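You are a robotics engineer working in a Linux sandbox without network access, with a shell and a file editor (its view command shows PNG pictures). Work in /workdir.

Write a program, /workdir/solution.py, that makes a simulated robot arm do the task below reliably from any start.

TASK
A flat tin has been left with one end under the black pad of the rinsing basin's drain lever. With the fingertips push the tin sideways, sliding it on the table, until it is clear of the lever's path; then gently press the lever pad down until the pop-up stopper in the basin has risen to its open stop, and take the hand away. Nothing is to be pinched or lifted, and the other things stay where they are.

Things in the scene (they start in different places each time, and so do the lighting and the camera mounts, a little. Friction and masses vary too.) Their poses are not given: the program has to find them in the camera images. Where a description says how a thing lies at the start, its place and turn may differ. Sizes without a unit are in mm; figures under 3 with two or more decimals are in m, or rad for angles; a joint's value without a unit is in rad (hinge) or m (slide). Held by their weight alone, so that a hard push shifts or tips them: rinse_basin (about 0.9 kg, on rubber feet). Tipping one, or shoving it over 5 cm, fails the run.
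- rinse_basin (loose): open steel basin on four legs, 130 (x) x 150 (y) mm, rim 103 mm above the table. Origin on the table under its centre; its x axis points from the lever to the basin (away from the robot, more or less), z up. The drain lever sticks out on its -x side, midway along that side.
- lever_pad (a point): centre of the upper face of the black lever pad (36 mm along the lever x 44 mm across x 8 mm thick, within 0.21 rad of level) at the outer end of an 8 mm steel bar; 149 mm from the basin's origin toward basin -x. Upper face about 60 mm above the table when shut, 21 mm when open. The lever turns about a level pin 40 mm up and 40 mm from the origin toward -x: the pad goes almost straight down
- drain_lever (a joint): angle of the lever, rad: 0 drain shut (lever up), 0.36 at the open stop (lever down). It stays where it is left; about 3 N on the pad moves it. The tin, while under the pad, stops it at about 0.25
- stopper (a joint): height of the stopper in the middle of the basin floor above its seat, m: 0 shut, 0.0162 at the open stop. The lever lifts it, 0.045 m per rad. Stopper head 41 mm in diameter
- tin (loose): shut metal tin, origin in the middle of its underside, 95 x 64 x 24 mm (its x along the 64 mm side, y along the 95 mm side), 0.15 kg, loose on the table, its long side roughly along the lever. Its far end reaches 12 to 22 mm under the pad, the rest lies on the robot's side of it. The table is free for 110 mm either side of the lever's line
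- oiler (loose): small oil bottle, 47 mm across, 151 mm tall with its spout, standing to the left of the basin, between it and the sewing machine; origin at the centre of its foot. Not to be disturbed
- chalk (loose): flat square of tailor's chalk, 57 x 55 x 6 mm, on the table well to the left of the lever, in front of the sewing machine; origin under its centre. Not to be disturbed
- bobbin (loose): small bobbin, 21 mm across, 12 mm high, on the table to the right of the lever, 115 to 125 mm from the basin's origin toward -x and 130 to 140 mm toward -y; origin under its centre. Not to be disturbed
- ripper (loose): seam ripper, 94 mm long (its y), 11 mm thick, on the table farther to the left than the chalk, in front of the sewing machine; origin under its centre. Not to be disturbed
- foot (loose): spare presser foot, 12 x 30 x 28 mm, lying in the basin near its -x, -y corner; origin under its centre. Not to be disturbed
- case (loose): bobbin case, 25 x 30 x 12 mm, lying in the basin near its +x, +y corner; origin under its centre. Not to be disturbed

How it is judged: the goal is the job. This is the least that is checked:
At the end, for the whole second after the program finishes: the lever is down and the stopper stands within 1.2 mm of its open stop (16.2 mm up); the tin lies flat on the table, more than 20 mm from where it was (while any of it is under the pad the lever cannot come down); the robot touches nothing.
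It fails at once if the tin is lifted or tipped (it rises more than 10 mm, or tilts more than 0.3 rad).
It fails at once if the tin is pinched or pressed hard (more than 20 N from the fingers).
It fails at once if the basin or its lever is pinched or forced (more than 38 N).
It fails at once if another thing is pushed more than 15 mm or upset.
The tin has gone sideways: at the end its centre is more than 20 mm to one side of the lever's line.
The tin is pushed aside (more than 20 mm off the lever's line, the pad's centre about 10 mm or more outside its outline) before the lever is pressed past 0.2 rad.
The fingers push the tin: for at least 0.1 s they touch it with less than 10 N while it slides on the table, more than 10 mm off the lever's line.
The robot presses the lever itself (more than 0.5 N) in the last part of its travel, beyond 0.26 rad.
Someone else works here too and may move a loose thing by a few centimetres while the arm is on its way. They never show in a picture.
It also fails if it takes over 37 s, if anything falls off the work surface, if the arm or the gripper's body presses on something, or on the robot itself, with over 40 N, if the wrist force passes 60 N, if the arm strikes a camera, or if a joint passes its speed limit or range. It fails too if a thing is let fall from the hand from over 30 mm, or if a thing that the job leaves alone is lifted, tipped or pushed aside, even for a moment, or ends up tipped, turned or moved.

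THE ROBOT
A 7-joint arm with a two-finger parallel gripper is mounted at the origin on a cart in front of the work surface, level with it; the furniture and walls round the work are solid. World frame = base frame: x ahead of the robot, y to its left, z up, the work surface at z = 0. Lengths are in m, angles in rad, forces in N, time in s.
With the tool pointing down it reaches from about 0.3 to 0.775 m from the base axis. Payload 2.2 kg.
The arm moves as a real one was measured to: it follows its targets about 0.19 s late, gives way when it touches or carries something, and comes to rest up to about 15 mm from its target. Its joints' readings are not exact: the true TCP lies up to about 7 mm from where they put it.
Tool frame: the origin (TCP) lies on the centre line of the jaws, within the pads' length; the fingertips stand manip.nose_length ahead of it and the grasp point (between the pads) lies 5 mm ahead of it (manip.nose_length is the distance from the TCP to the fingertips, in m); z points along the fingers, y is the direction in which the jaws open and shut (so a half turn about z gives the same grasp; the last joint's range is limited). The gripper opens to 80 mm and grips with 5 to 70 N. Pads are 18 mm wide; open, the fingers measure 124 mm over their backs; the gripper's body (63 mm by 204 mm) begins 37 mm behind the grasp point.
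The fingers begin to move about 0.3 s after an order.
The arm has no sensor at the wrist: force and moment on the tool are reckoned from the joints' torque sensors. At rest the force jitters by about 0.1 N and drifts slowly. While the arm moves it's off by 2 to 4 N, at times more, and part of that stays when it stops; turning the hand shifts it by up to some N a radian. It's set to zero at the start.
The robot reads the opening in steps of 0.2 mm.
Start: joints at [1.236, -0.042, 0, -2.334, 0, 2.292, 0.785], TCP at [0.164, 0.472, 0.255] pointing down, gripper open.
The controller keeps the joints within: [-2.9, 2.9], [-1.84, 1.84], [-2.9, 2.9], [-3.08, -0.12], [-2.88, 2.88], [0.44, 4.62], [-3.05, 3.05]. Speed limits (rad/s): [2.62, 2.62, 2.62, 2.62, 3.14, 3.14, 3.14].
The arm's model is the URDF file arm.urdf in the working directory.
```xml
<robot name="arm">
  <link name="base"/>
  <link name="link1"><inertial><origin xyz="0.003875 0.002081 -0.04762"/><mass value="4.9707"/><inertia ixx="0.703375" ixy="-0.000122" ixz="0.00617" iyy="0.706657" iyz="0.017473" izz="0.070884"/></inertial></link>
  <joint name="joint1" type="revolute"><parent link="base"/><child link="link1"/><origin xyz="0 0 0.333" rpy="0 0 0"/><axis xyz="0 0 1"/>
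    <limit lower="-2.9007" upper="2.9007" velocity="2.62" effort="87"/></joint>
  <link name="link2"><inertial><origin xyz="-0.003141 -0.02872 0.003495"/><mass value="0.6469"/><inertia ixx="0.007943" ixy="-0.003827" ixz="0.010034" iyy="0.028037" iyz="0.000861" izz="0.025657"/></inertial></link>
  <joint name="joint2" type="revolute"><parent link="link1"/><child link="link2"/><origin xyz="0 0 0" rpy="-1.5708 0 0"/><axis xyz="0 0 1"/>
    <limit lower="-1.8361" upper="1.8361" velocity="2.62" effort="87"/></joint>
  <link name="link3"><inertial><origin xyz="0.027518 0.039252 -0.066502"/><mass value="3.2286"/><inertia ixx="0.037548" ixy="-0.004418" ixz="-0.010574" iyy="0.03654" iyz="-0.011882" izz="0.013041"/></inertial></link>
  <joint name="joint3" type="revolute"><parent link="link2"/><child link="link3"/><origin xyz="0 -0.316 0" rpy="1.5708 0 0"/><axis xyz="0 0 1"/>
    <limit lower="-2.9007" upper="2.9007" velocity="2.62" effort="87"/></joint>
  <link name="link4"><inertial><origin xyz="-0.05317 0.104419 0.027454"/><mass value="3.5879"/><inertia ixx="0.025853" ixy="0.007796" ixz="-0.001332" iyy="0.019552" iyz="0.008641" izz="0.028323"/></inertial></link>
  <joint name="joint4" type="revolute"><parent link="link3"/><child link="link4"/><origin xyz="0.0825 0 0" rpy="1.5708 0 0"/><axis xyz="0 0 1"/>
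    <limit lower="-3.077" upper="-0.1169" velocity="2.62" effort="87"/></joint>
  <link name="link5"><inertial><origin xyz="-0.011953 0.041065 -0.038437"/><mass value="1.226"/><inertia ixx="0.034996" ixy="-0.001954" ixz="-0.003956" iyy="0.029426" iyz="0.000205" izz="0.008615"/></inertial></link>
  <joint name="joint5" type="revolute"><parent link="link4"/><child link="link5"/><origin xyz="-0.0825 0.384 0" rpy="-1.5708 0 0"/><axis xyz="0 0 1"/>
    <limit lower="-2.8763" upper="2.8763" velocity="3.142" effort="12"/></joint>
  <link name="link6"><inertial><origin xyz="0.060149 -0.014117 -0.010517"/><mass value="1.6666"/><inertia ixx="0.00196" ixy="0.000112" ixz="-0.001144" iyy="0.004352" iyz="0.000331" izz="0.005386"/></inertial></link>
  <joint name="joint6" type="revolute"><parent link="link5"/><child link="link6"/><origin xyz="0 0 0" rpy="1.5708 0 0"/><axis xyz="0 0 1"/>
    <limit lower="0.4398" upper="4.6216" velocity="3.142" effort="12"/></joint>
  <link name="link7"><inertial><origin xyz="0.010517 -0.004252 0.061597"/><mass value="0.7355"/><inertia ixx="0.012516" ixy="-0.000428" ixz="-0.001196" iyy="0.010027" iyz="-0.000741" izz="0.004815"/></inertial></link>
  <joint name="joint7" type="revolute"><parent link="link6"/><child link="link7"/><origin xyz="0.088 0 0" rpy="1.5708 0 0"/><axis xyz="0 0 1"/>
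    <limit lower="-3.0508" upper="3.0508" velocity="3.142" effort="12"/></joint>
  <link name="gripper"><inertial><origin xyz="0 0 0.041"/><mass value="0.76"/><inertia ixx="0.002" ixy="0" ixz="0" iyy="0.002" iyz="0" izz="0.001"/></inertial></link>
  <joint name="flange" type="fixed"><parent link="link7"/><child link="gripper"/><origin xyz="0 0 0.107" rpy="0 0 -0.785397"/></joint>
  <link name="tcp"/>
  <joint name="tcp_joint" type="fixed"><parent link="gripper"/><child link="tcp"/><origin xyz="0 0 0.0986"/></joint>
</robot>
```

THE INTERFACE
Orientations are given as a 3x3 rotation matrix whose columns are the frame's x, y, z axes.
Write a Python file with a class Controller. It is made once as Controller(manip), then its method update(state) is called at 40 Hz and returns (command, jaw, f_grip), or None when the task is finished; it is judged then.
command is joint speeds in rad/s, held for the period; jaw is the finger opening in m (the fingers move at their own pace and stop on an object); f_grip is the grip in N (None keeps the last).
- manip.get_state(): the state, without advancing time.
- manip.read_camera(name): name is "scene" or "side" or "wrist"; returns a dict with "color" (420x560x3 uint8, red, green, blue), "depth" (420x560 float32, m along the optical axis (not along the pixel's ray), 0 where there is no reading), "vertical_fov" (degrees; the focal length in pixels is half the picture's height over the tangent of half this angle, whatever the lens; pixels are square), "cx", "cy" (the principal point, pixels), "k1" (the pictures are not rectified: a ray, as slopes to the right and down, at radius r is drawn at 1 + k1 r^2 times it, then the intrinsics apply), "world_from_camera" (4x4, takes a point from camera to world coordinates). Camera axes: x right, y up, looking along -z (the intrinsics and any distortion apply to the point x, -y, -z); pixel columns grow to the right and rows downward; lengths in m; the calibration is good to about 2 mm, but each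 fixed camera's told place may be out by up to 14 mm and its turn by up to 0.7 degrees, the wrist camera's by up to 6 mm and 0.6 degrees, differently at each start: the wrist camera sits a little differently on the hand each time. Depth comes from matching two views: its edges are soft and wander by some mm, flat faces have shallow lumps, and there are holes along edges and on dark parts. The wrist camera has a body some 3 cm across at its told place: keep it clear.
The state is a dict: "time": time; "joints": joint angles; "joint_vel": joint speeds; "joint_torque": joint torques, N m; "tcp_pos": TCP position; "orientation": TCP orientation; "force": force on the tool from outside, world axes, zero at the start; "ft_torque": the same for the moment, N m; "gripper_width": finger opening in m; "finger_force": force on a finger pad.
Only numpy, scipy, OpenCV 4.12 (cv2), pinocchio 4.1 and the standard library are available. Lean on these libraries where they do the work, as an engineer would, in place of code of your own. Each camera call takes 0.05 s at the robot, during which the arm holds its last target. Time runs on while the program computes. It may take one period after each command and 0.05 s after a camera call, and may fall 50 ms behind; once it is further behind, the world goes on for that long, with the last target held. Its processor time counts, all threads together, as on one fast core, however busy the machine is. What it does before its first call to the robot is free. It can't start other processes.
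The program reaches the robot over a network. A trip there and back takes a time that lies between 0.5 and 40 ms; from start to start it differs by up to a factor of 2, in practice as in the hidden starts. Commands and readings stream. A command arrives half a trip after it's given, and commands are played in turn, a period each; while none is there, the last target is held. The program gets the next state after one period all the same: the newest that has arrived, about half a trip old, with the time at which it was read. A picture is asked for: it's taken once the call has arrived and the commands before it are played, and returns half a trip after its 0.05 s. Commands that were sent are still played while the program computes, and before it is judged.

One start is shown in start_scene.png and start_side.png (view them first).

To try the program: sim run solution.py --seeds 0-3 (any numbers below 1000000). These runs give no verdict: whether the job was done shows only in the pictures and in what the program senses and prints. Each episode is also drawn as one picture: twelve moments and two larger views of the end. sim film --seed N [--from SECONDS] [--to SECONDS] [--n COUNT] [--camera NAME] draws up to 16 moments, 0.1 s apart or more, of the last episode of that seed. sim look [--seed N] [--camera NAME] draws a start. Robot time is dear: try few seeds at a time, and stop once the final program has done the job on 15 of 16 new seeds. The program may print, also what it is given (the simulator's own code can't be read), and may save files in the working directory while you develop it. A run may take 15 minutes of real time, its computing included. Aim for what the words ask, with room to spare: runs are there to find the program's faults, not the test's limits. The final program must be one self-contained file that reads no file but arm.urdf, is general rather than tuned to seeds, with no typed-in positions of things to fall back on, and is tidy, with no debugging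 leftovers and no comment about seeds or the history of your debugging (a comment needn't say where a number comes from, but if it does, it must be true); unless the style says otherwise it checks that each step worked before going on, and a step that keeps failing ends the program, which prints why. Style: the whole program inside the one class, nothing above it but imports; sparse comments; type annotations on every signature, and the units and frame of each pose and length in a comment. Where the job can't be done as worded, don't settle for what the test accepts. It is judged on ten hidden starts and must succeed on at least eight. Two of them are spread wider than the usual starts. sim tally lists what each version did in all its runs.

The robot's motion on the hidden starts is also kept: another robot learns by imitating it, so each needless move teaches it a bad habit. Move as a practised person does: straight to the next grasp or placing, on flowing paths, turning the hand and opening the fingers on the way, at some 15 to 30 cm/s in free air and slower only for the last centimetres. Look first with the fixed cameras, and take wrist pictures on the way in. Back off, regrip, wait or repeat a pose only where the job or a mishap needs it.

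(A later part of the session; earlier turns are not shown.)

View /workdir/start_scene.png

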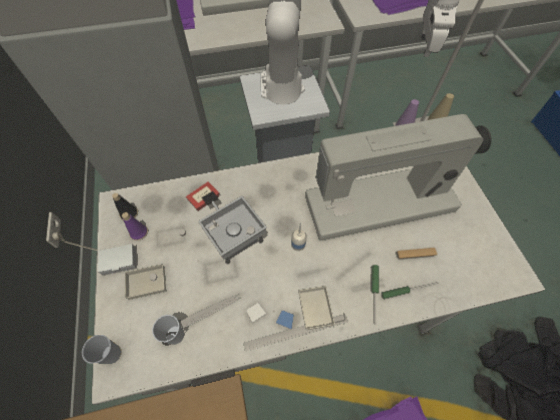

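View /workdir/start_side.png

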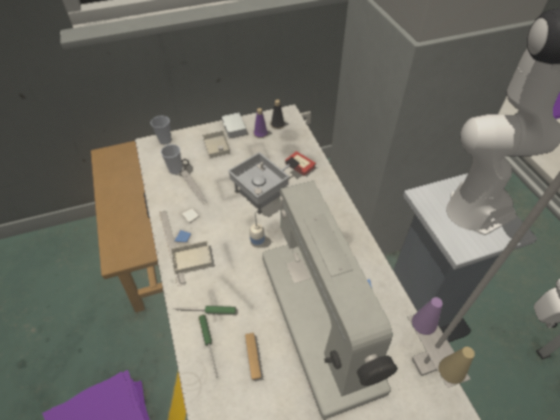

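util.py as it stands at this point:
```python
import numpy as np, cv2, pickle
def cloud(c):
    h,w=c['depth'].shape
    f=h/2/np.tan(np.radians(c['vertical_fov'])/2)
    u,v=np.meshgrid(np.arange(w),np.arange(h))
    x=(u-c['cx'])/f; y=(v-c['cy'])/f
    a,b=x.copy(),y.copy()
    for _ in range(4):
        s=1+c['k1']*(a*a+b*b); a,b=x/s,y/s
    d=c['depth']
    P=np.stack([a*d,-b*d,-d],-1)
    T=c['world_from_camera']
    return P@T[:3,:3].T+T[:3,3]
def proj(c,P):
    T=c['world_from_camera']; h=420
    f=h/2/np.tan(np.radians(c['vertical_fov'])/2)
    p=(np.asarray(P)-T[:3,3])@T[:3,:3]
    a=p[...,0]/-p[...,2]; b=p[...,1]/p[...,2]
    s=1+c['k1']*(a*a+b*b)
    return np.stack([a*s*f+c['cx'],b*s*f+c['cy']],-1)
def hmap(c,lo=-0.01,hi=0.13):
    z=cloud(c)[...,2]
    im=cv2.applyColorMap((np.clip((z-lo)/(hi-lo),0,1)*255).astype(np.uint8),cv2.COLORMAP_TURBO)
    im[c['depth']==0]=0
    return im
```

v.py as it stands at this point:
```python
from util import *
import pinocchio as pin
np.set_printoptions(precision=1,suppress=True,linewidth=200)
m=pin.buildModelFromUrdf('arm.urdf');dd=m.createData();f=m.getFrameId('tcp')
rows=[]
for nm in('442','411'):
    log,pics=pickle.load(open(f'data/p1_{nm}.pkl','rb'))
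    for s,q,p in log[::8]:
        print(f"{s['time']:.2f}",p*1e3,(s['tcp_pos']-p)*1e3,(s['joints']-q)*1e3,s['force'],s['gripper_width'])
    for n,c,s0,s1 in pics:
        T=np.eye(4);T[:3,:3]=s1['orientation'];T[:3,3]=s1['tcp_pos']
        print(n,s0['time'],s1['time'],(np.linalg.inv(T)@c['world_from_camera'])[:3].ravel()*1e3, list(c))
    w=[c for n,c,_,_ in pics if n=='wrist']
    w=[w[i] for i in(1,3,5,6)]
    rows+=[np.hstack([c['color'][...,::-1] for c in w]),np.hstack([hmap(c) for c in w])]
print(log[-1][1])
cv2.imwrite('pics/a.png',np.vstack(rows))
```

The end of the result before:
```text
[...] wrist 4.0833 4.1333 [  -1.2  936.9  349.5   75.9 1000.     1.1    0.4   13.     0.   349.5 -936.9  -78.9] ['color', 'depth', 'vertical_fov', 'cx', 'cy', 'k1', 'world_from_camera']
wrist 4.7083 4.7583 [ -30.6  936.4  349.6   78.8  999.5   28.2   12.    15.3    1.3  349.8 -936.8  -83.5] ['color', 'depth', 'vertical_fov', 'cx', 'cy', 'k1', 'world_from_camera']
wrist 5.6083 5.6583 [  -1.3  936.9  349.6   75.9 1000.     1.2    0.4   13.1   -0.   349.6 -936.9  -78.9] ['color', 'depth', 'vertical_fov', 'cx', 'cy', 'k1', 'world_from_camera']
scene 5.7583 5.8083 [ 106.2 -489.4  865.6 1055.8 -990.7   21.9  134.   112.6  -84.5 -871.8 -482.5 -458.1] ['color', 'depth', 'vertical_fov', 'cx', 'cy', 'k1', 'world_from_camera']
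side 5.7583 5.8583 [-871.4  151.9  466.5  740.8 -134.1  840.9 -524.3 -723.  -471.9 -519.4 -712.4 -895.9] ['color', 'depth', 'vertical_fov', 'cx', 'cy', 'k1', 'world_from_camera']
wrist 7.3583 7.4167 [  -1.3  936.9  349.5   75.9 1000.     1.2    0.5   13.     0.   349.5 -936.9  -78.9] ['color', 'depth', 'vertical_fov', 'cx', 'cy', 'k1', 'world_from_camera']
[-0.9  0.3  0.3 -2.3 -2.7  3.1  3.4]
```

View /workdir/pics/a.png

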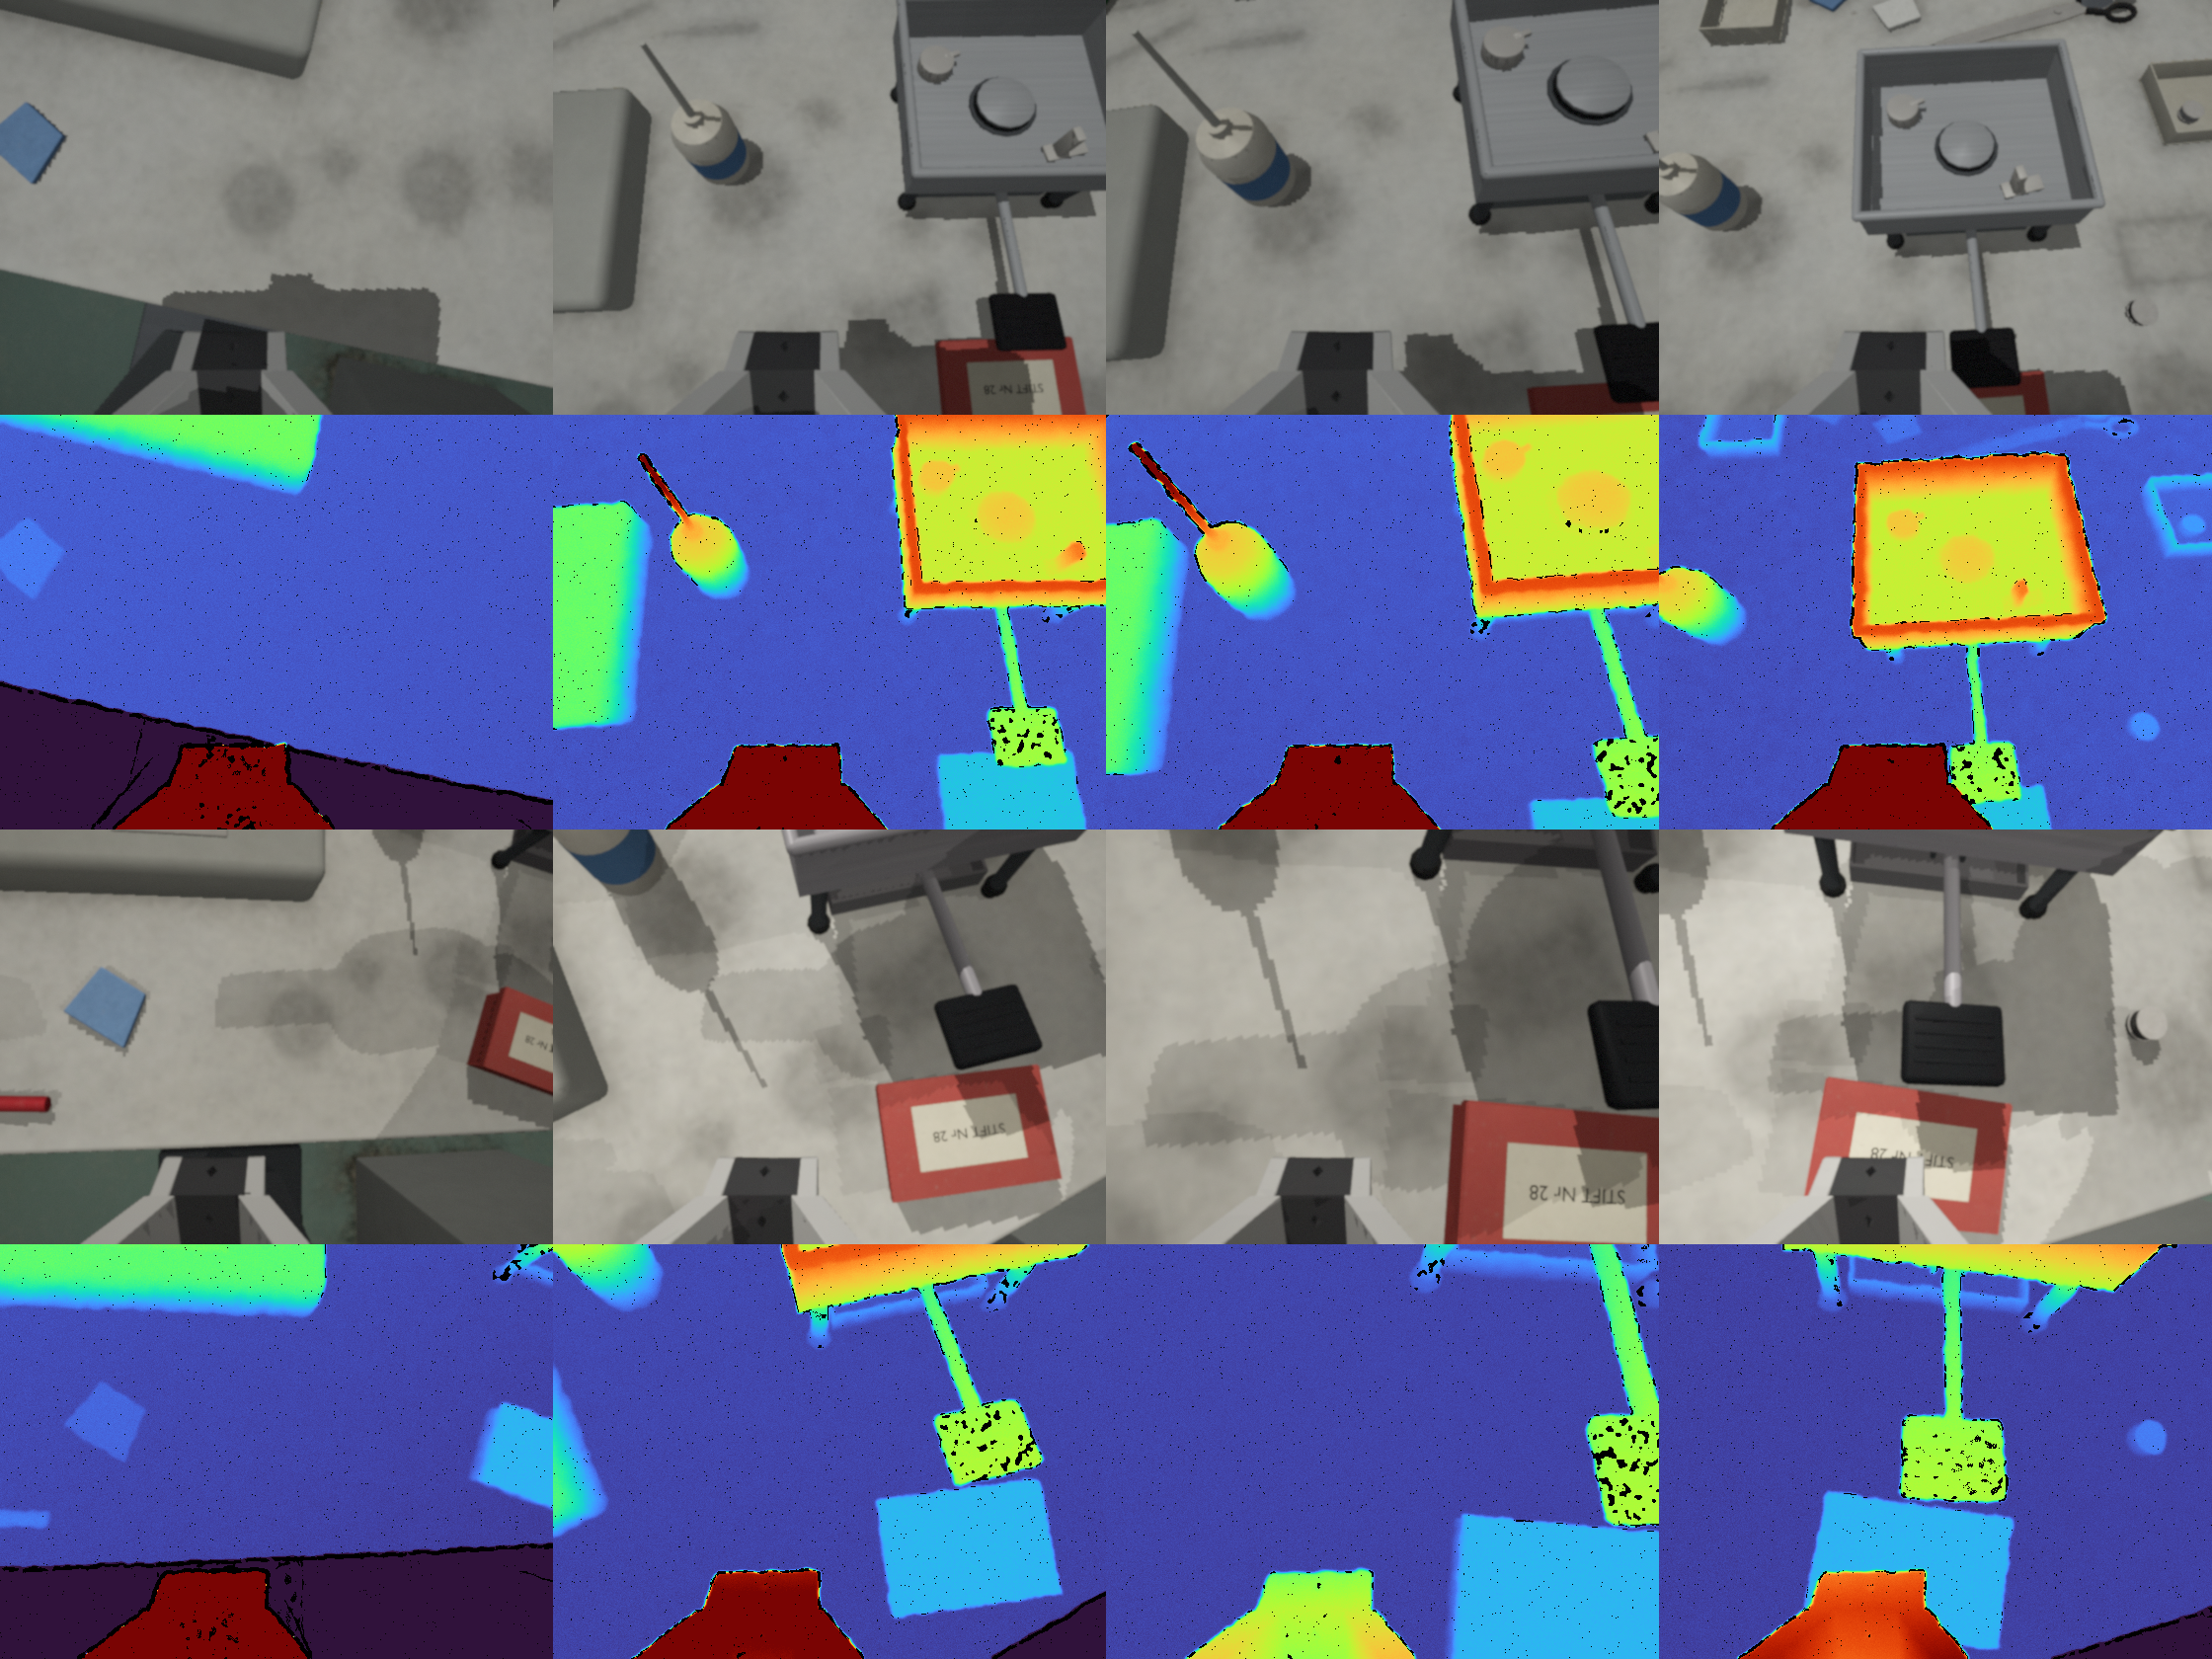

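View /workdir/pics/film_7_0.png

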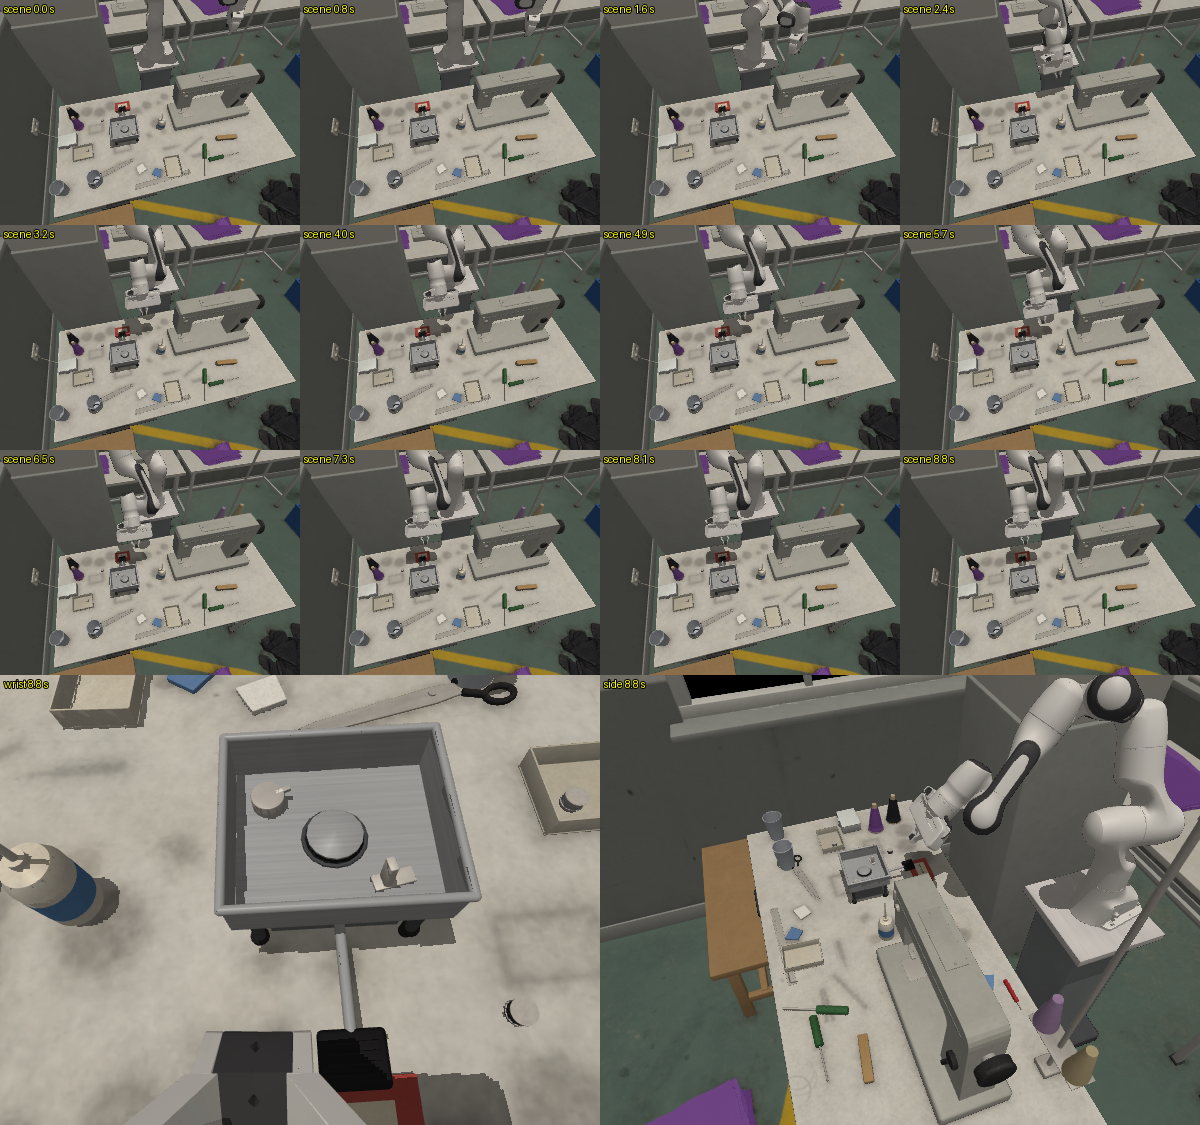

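```bash
cd /workdir; cat > v.py <<'E'
from util import *
np.set_printoptions(precision=2,suppress=True,linewidth=200)
def tool(c,s):
    P=cloud(c); ok=(c['depth']>0)&(c['depth']<0.13)
    return ((P-s['tcp_pos'])@s['orientation'])*1e3,ok
def draw(Q,ok,c):
    im=np.zeros((420,1400,3),np.uint8)
    for (a,b,o) in((1,2,500),(0,2,1150)):
        u=(Q[ok][:,a]*6+o).astype(int).clip(0,1399); v=(-Q[ok][:,b]*6+150).astype(int).clip(0,419)
        im[v,u]=np.clip(c['color'][ok].astype(int)*2+40,0,255)
        for k in range(-70,71,10):
            if a==1 or abs(k)<=30: cv2.line(im,(o+k*6,0),(o+k*6,419),(0,90,0) if k else (0,0,255))
    for k in range(-40,21,10): cv2.line(im,(0,150-k*6),(1399,150-k*6),(0,90,0) if k else (0,0,255))
    return im
ims=[]
for s in range(6):
    d=pickle.load(open(f'data/s{s}.pkl','rb'))
    Q,ok=tool(d['wrist'],d['state'])
    if s<2: ims.append(draw(Q,ok,d['wrist']))
    for sg in(1,-1):
        q=Q[ok&(Q[...,1]*sg>0)]; zt=np.percentile(q[:,2],99.5); t=q[(q[:,2]>zt-9)&(q[:,2]<zt-3)]
        print(s,sg,'ztip',zt.round(1),'x',np.median(t[:,0]).round(1),np.percentile(t[:,0],[10,90]),'y',np.percentile(t[:,1],[2,50,98]))
for nm in('442','411'):
    log,pics=pickle.load(open(f'data/p1_{nm}.pkl','rb'))
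    for i in(4,9):
        n,c,s0,s1=pics[i]; Q,ok=tool(c,s1)
        q=Q[ok&(np.abs(Q[...,1])<40)&(Q[...,2]<30)];zt=np.percentile(q[:,2],99.5); t=q[(q[:,2]>zt-9)&(q[:,2]<zt-3)]
        print(nm,'ztip',zt.round(1),'x',np.median(t[:,0]).round(1),np.percentile(t[:,0],[10,90]),'y',np.percentile(t[:,1],[2,50,98]))
    ims.append(draw(Q,ok,c))
cv2.imwrite('pics/a.png',np.vstack(ims))
E
python3 v.py
cat > ik.py <<'E'
import numpy as np, pinocchio as pin
from scipy.spatial.transform import Rotation as Rot
np.set_printoptions(precision=2,suppress=True,linewidth=200)
m=pin.buildModelFromUrdf('arm.urdf');d=m.createData();f=m.getFrameId('tcp')
def ik(p,R,q0,w):
    q=q0.copy()
    for i in range(300):
        J=pin.computeFrameJacobian(m,d,q,f,pin.LOCAL_WORLD_ALIGNED); pin.framesForwardKinematics(m,d,q); M=d.oMf[f]
        e=np.r_[p-M.translation,0.3*pin.log3(R@M.rotation.T)]; J[3:]*=.3
        q+=np.linalg.solve(J.T@J+np.diag(w**2)+1e-3*np.eye(7),J.T@e+w**2*(q0-q))
    return q,np.linalg.norm(e[:3])*1e3,np.degrees(np.linalg.norm(e[3:])/.3),np.linalg.svd(J)[1][-1]
for tilt in(30,38):
  for (x,y,yaw) in[(.44,-.31,-3),(.41,-.21,-17),(.51,-.155,-30),(.39,-.36,-45),(.47,-.3,35),(.5,-.36,30),(.38,-.18,-10),(.54,-.2,10),(.43,-.37,10)]:
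    yaw=np.radians(yaw);R=(Rot.from_euler('z',yaw)*Rot.from_euler('y',-np.radians(tilt))*Rot.from_euler('x',np.pi)).as_matrix()
    az=np.arctan2(y,x);q0=np.array([az,.3,0,-2.6,0,3.4,.785+az-yaw]);print(tilt,x,y,round(np.degrees(yaw-az)))
    for s,z in((.08,.12),(.08,.025),(-.03,.025),(-.08,.025)):
        print('   ',*ik(np.array([x-s*np.sin(yaw),y+s*np.cos(yaw),z]),R,q0,np.ones(7)*.005))
E
python3 ik.py | sed -E 's/([0-9]\.[0-9]{3})[0-9]+/\1/g'
```

View /workdir/pics/a.png

```text
0 1 ztip 18.0 x -2.0 [-21.63   2.72] y [41.46 46.34 90.81]
0 -1 ztip 17.2 x -0.9 [-12.48   2.91] y [-64.87 -41.46 -38.25]
1 1 ztip 18.3 x -0.7 [-17.79   4.54] y [35.41 37.53 73.63]
1 -1 ztip 19.1 x -2.8 [-13.98   3.15] y [-66.61 -47.43 -44.69]
2 1 ztip 18.2 x -3.0 [-16.4    3.47] y [39.85 42.48 76.63]
2 -1 ztip 20.1 x -3.5 [-14.3    2.48] y [-63.54 -41.77 -39.72]
3 1 ztip 16.9 x 0.8 [-15.63   7.47] y [39.88 42.45 85.97]
3 -1 ztip 18.5 x 2.4 [-13.21   6.43] y [-68.72 -44.44 -40.5 ]
4 1 ztip 20.0 x 8.6 [-3.68  9.71] y [39.28 42.68 59.96]
4 -1 ztip 21.3 x 4.5 [-4.64  9.16] y [-62.46 -41.87 -40.27]
5 1 ztip 19.9 x 8.5 [-6.15 12.11] y [40.64 42.7  73.83]
5 -1 ztip 20.9 x 4.5 [-3.19 11.9 ] y [-61.67 -39.92 -38.52]
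442 ztip 19.9 x 0.1 [-16.35   2.27] y [-25.25   2.02  26.95]
442 ztip 15.4 x 4.1 [-3.54  5.68] y [-24.54   1.6   20.99]
411 ztip 16.7 x 5.1 [-1.72  5.91] y [-24.54  -3.36  15.05]
411 ztip 19.6 x 2.4 [-7.74  4.01] y [-31.31  -4.1   11.11]
30 0.44 -0.31 32
    [-1.36  0.38  0.73 -2.64 -0.29  3.36  0.42] 0.300 0.071 0.056
    [-0.98  0.64  0.34 -2.53 -0.3   3.58  0.39] 0.054 0.030 0.084
    [-1.35  0.75  0.54 -2.35 -0.29  3.35  0.13] 0.103 0.049 0.092
    [-1.45  0.8   0.6  -2.25 -0.2   3.25 -0.03] 0.103 0.050 0.103
30 0.41 -0.21 10
    [-0.39  0.21  0.1  -2.81  0.06  3.54  0.73] 0.028 0.004 0.052
    [-0.38  0.59  0.09 -2.69  0.07  3.8   0.7 ] 0.054 0.014 0.099
    [-0.73  0.59  0.07 -2.64 -0.26  3.74  0.66] 0.049 0.019 0.090
    [-0.9   0.61  0.09 -2.58 -0.41  3.68  0.65] 0.066 0.029 0.080
30 0.51 -0.155 -13
    [ 0.52  0.44 -0.58 -2.47  0.24  3.3   1.11] 0.197 0.070 0.062
    [ 0.24  0.68 -0.27 -2.36  0.34  3.49  1.03] 0.085 0.039 0.079
    [-0.15  0.63 -0.14 -2.47  0.13  3.61  0.94] 0.040 0.014 0.088
    [-0.31  0.63 -0.11 -2.5   0.    3.64  0.92] 0.040 0.009 0.091
30 0.39 -0.36 -2
    [-0.25  0.36 -0.26 -2.53  0.27  3.39  0.82] 0.123 0.054 0.048
    [-0.44  0.64 -0.07 -2.43  0.24  3.59  0.84] 0.055 0.020 0.084
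    [-0.8   0.63 -0.01 -2.47 -0.04  3.62  0.8 ] 0.042 0.008 0.089
    [-0.96  0.64  0.01 -2.45 -0.17  3.61  0.79] 0.049 0.014 0.087
30 0.47 -0.3 68
    [-1.8   0.5   1.15 -2.56  0.22  2.9  -0.77] 0.360 0.039 0.103
    [-1.55  0.76  0.82 -2.49 -0.04  3.1  -0.68] 0.132 0.044 0.129
    [-1.34  0.8   0.66 -2.12  0.23  2.85 -0.89] 0.066 0.040 0.124
    [-1.23  0.84  0.56 -1.93  0.28  2.74 -0.93] 0.083 0.038 0.122
30 0.5 -0.36 66
    [-1.42  0.44  0.8  -2.34  0.56  2.8  -0.96] 0.165 0.055 0.090
    [-1.46  0.79  0.75 -2.3   0.08  3.02 -0.71] 0.084 0.042 0.130
    [-1.25  0.86  0.57 -1.91  0.26  2.77 -0.85] 0.088 0.037 0.122
    [-1.17  0.93  0.48 -1.7   0.28  2.64 -0.86] 0.144 0.038 0.118
30 0.38 -0.18 15
    [-0.43  0.15  0.13 -2.95 -0.11  3.62  0.76] 0.049 0.014 0.055
    [-0.41  0.59  0.12 -2.81 -0.01  3.91  0.64] 0.068 0.017 0.104
    [-0.76  0.58  0.07 -2.73 -0.36  3.8   0.59] 0.056 0.022 0.088
    [-0.93  0.59  0.09 -2.66 -0.52  3.72  0.59] 0.079 0.034 0.077
30 0.54 -0.2 30
    [-0.99  0.43  0.67 -2.52 -0.15  3.31  0.34] 0.186 0.058 0.064
    [-0.71  0.68  0.36 -2.42 -0.23  3.5   0.37] 0.054 0.029 0.086
    [-1.03  0.78  0.53 -2.24 -0.21  3.3   0.11] 0.091 0.045 0.097
    [-1.11  0.83  0.57 -2.13 -0.14  3.21 -0.03] 0.096 0.047 0.107
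30 0.43 -0.37 51
    [-1.8   0.53  1.05 -2.57 -0.03  3.13 -0.25] 0.307 0.046 0.097
    [-1.5   0.75  0.68 -2.48 -0.24  3.32 -0.16] 0.112 0.046 0.101
    [-1.53  0.83  0.69 -2.19  0.01  3.07 -0.47] 0.082 0.045 0.125
    [-1.48  0.87  0.64 -2.02  0.11  2.96 -0.57] 0.081 0.043 0.126
38 0.44 -0.31 32
    [-1.18  0.42  0.46 -2.63 -0.61  3.59  0.66] 0.224 0.070 0.055
    [-0.98  0.72  0.29 -2.53 -0.43  3.78  0.45] 0.059 0.029 0.090
    [-1.44  0.84  0.55 -2.35 -0.52  3.49  0.23] 0.135 0.058 0.083
    [-1.59  0.92  0.67 -2.26 -0.4   3.36  0.03] 0.133 0.059 0.097
38 0.41 -0.21 10
    [-0.4   0.3   0.11 -2.83  0.04  3.8   0.73] 0.044 0.011 0.080
    [-0.39  0.69  0.1  -2.68  0.04  4.03  0.7 ] 0.078 0.021 0.114
    [-0.72  0.68  0.04 -2.64 -0.29  3.96  0.66] 0.068 0.021 0.104
    [-0.86  0.69  0.03 -2.58 -0.45  3.9   0.67] 0.071 0.026 0.095
38 0.51 -0.155 -13
    [ 0.43  0.48 -0.4  -2.47  0.57  3.52  0.84] 0.194 0.072 0.055
    [ 0.2   0.74 -0.18 -2.36  0.48  3.7   0.93] 0.087 0.035 0.083
    [-0.15  0.71 -0.11 -2.48  0.18  3.83  0.92] 0.055 0.017 0.102
    [-0.3   0.7  -0.11 -2.5   0.04  3.86  0.91] 0.057 0.015 0.106
38 0.39 -0.36 -2
    [-0.39  0.41 -0.09 -2.55  0.36  3.62  0.73] 0.072 0.032 0.064
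    [-0.47  0.71 -0.03 -2.44  0.27  3.81  0.82] 0.063 0.019 0.097
    [-0.79  0.71 -0.02 -2.48 -0.04  3.85  0.8 ] 0.058 0.015 0.105
    [-0.94  0.71 -0.02 -2.46 -0.18  3.84  0.8 ] 0.061 0.017 0.102
38 0.47 -0.3 68
    [-1.95  0.71  1.21 -2.57  0.03  2.94 -0.72] 0.296 0.031 0.138
    [-1.72  0.91  0.9  -2.49 -0.11  3.1  -0.75] 0.136 0.044 0.140
    [-1.52  0.92  0.81 -2.12  0.19  2.86 -0.96] 0.073 0.043 0.134
    [-1.39  0.93  0.71 -1.93  0.29  2.74 -1.02] 0.076 0.041 0.125
38 0.5 -0.36 66
    [-1.79  0.7   1.08 -2.38  0.19  2.89 -0.78] 0.198 0.038 0.132
    [-1.64  0.93  0.87 -2.31 -0.01  3.04 -0.76] 0.095 0.043 0.151
    [-1.42  0.96  0.72 -1.91  0.26  2.78 -0.95] 0.079 0.041 0.126
    [-1.3   1.    0.62 -1.7   0.32  2.65 -0.97] 0.126 0.041 0.118
38 0.38 -0.18 15
    [-0.43  0.26  0.12 -2.97 -0.09  3.88  0.72] 0.052 0.014 0.081
    [-0.43  0.7   0.12 -2.8  -0.04  4.15  0.64] 0.097 0.025 0.115
    [-0.76  0.68  0.04 -2.72 -0.4   4.02  0.58] 0.076 0.024 0.102
    [-0.9   0.68  0.03 -2.64 -0.57  3.94  0.6 ] 0.079 0.029 0.092
38 0.54 -0.2 30
    [-0.96  0.48  0.56 -2.53 -0.44  3.52  0.54] 0.176 0.060 0.063
    [-0.73  0.75  0.33 -2.42 -0.38  3.7   0.45] 0.064 0.031 0.089
    [-1.14  0.88  0.57 -2.24 -0.42  3.44  0.2 ] 0.120 0.054 0.090
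    [-1.26  0.95  0.66 -2.15 -0.33  3.32  0.02] 0.122 0.056 0.103
38 0.43 -0.37 51
    [-1.92  0.69  1.08 -2.59 -0.23  3.23 -0.19] 0.272 0.045 0.108
    [-1.65  0.88  0.73 -2.48 -0.41  3.4  -0.15] 0.134 0.052 0.098
    [-1.72  0.98  0.82 -2.2  -0.11  3.13 -0.5 ] 0.098 0.049 0.136
    [-1.67  1.    0.8  -2.04  0.02  3.01 -0.62] 0.089 0.048 0.142
```

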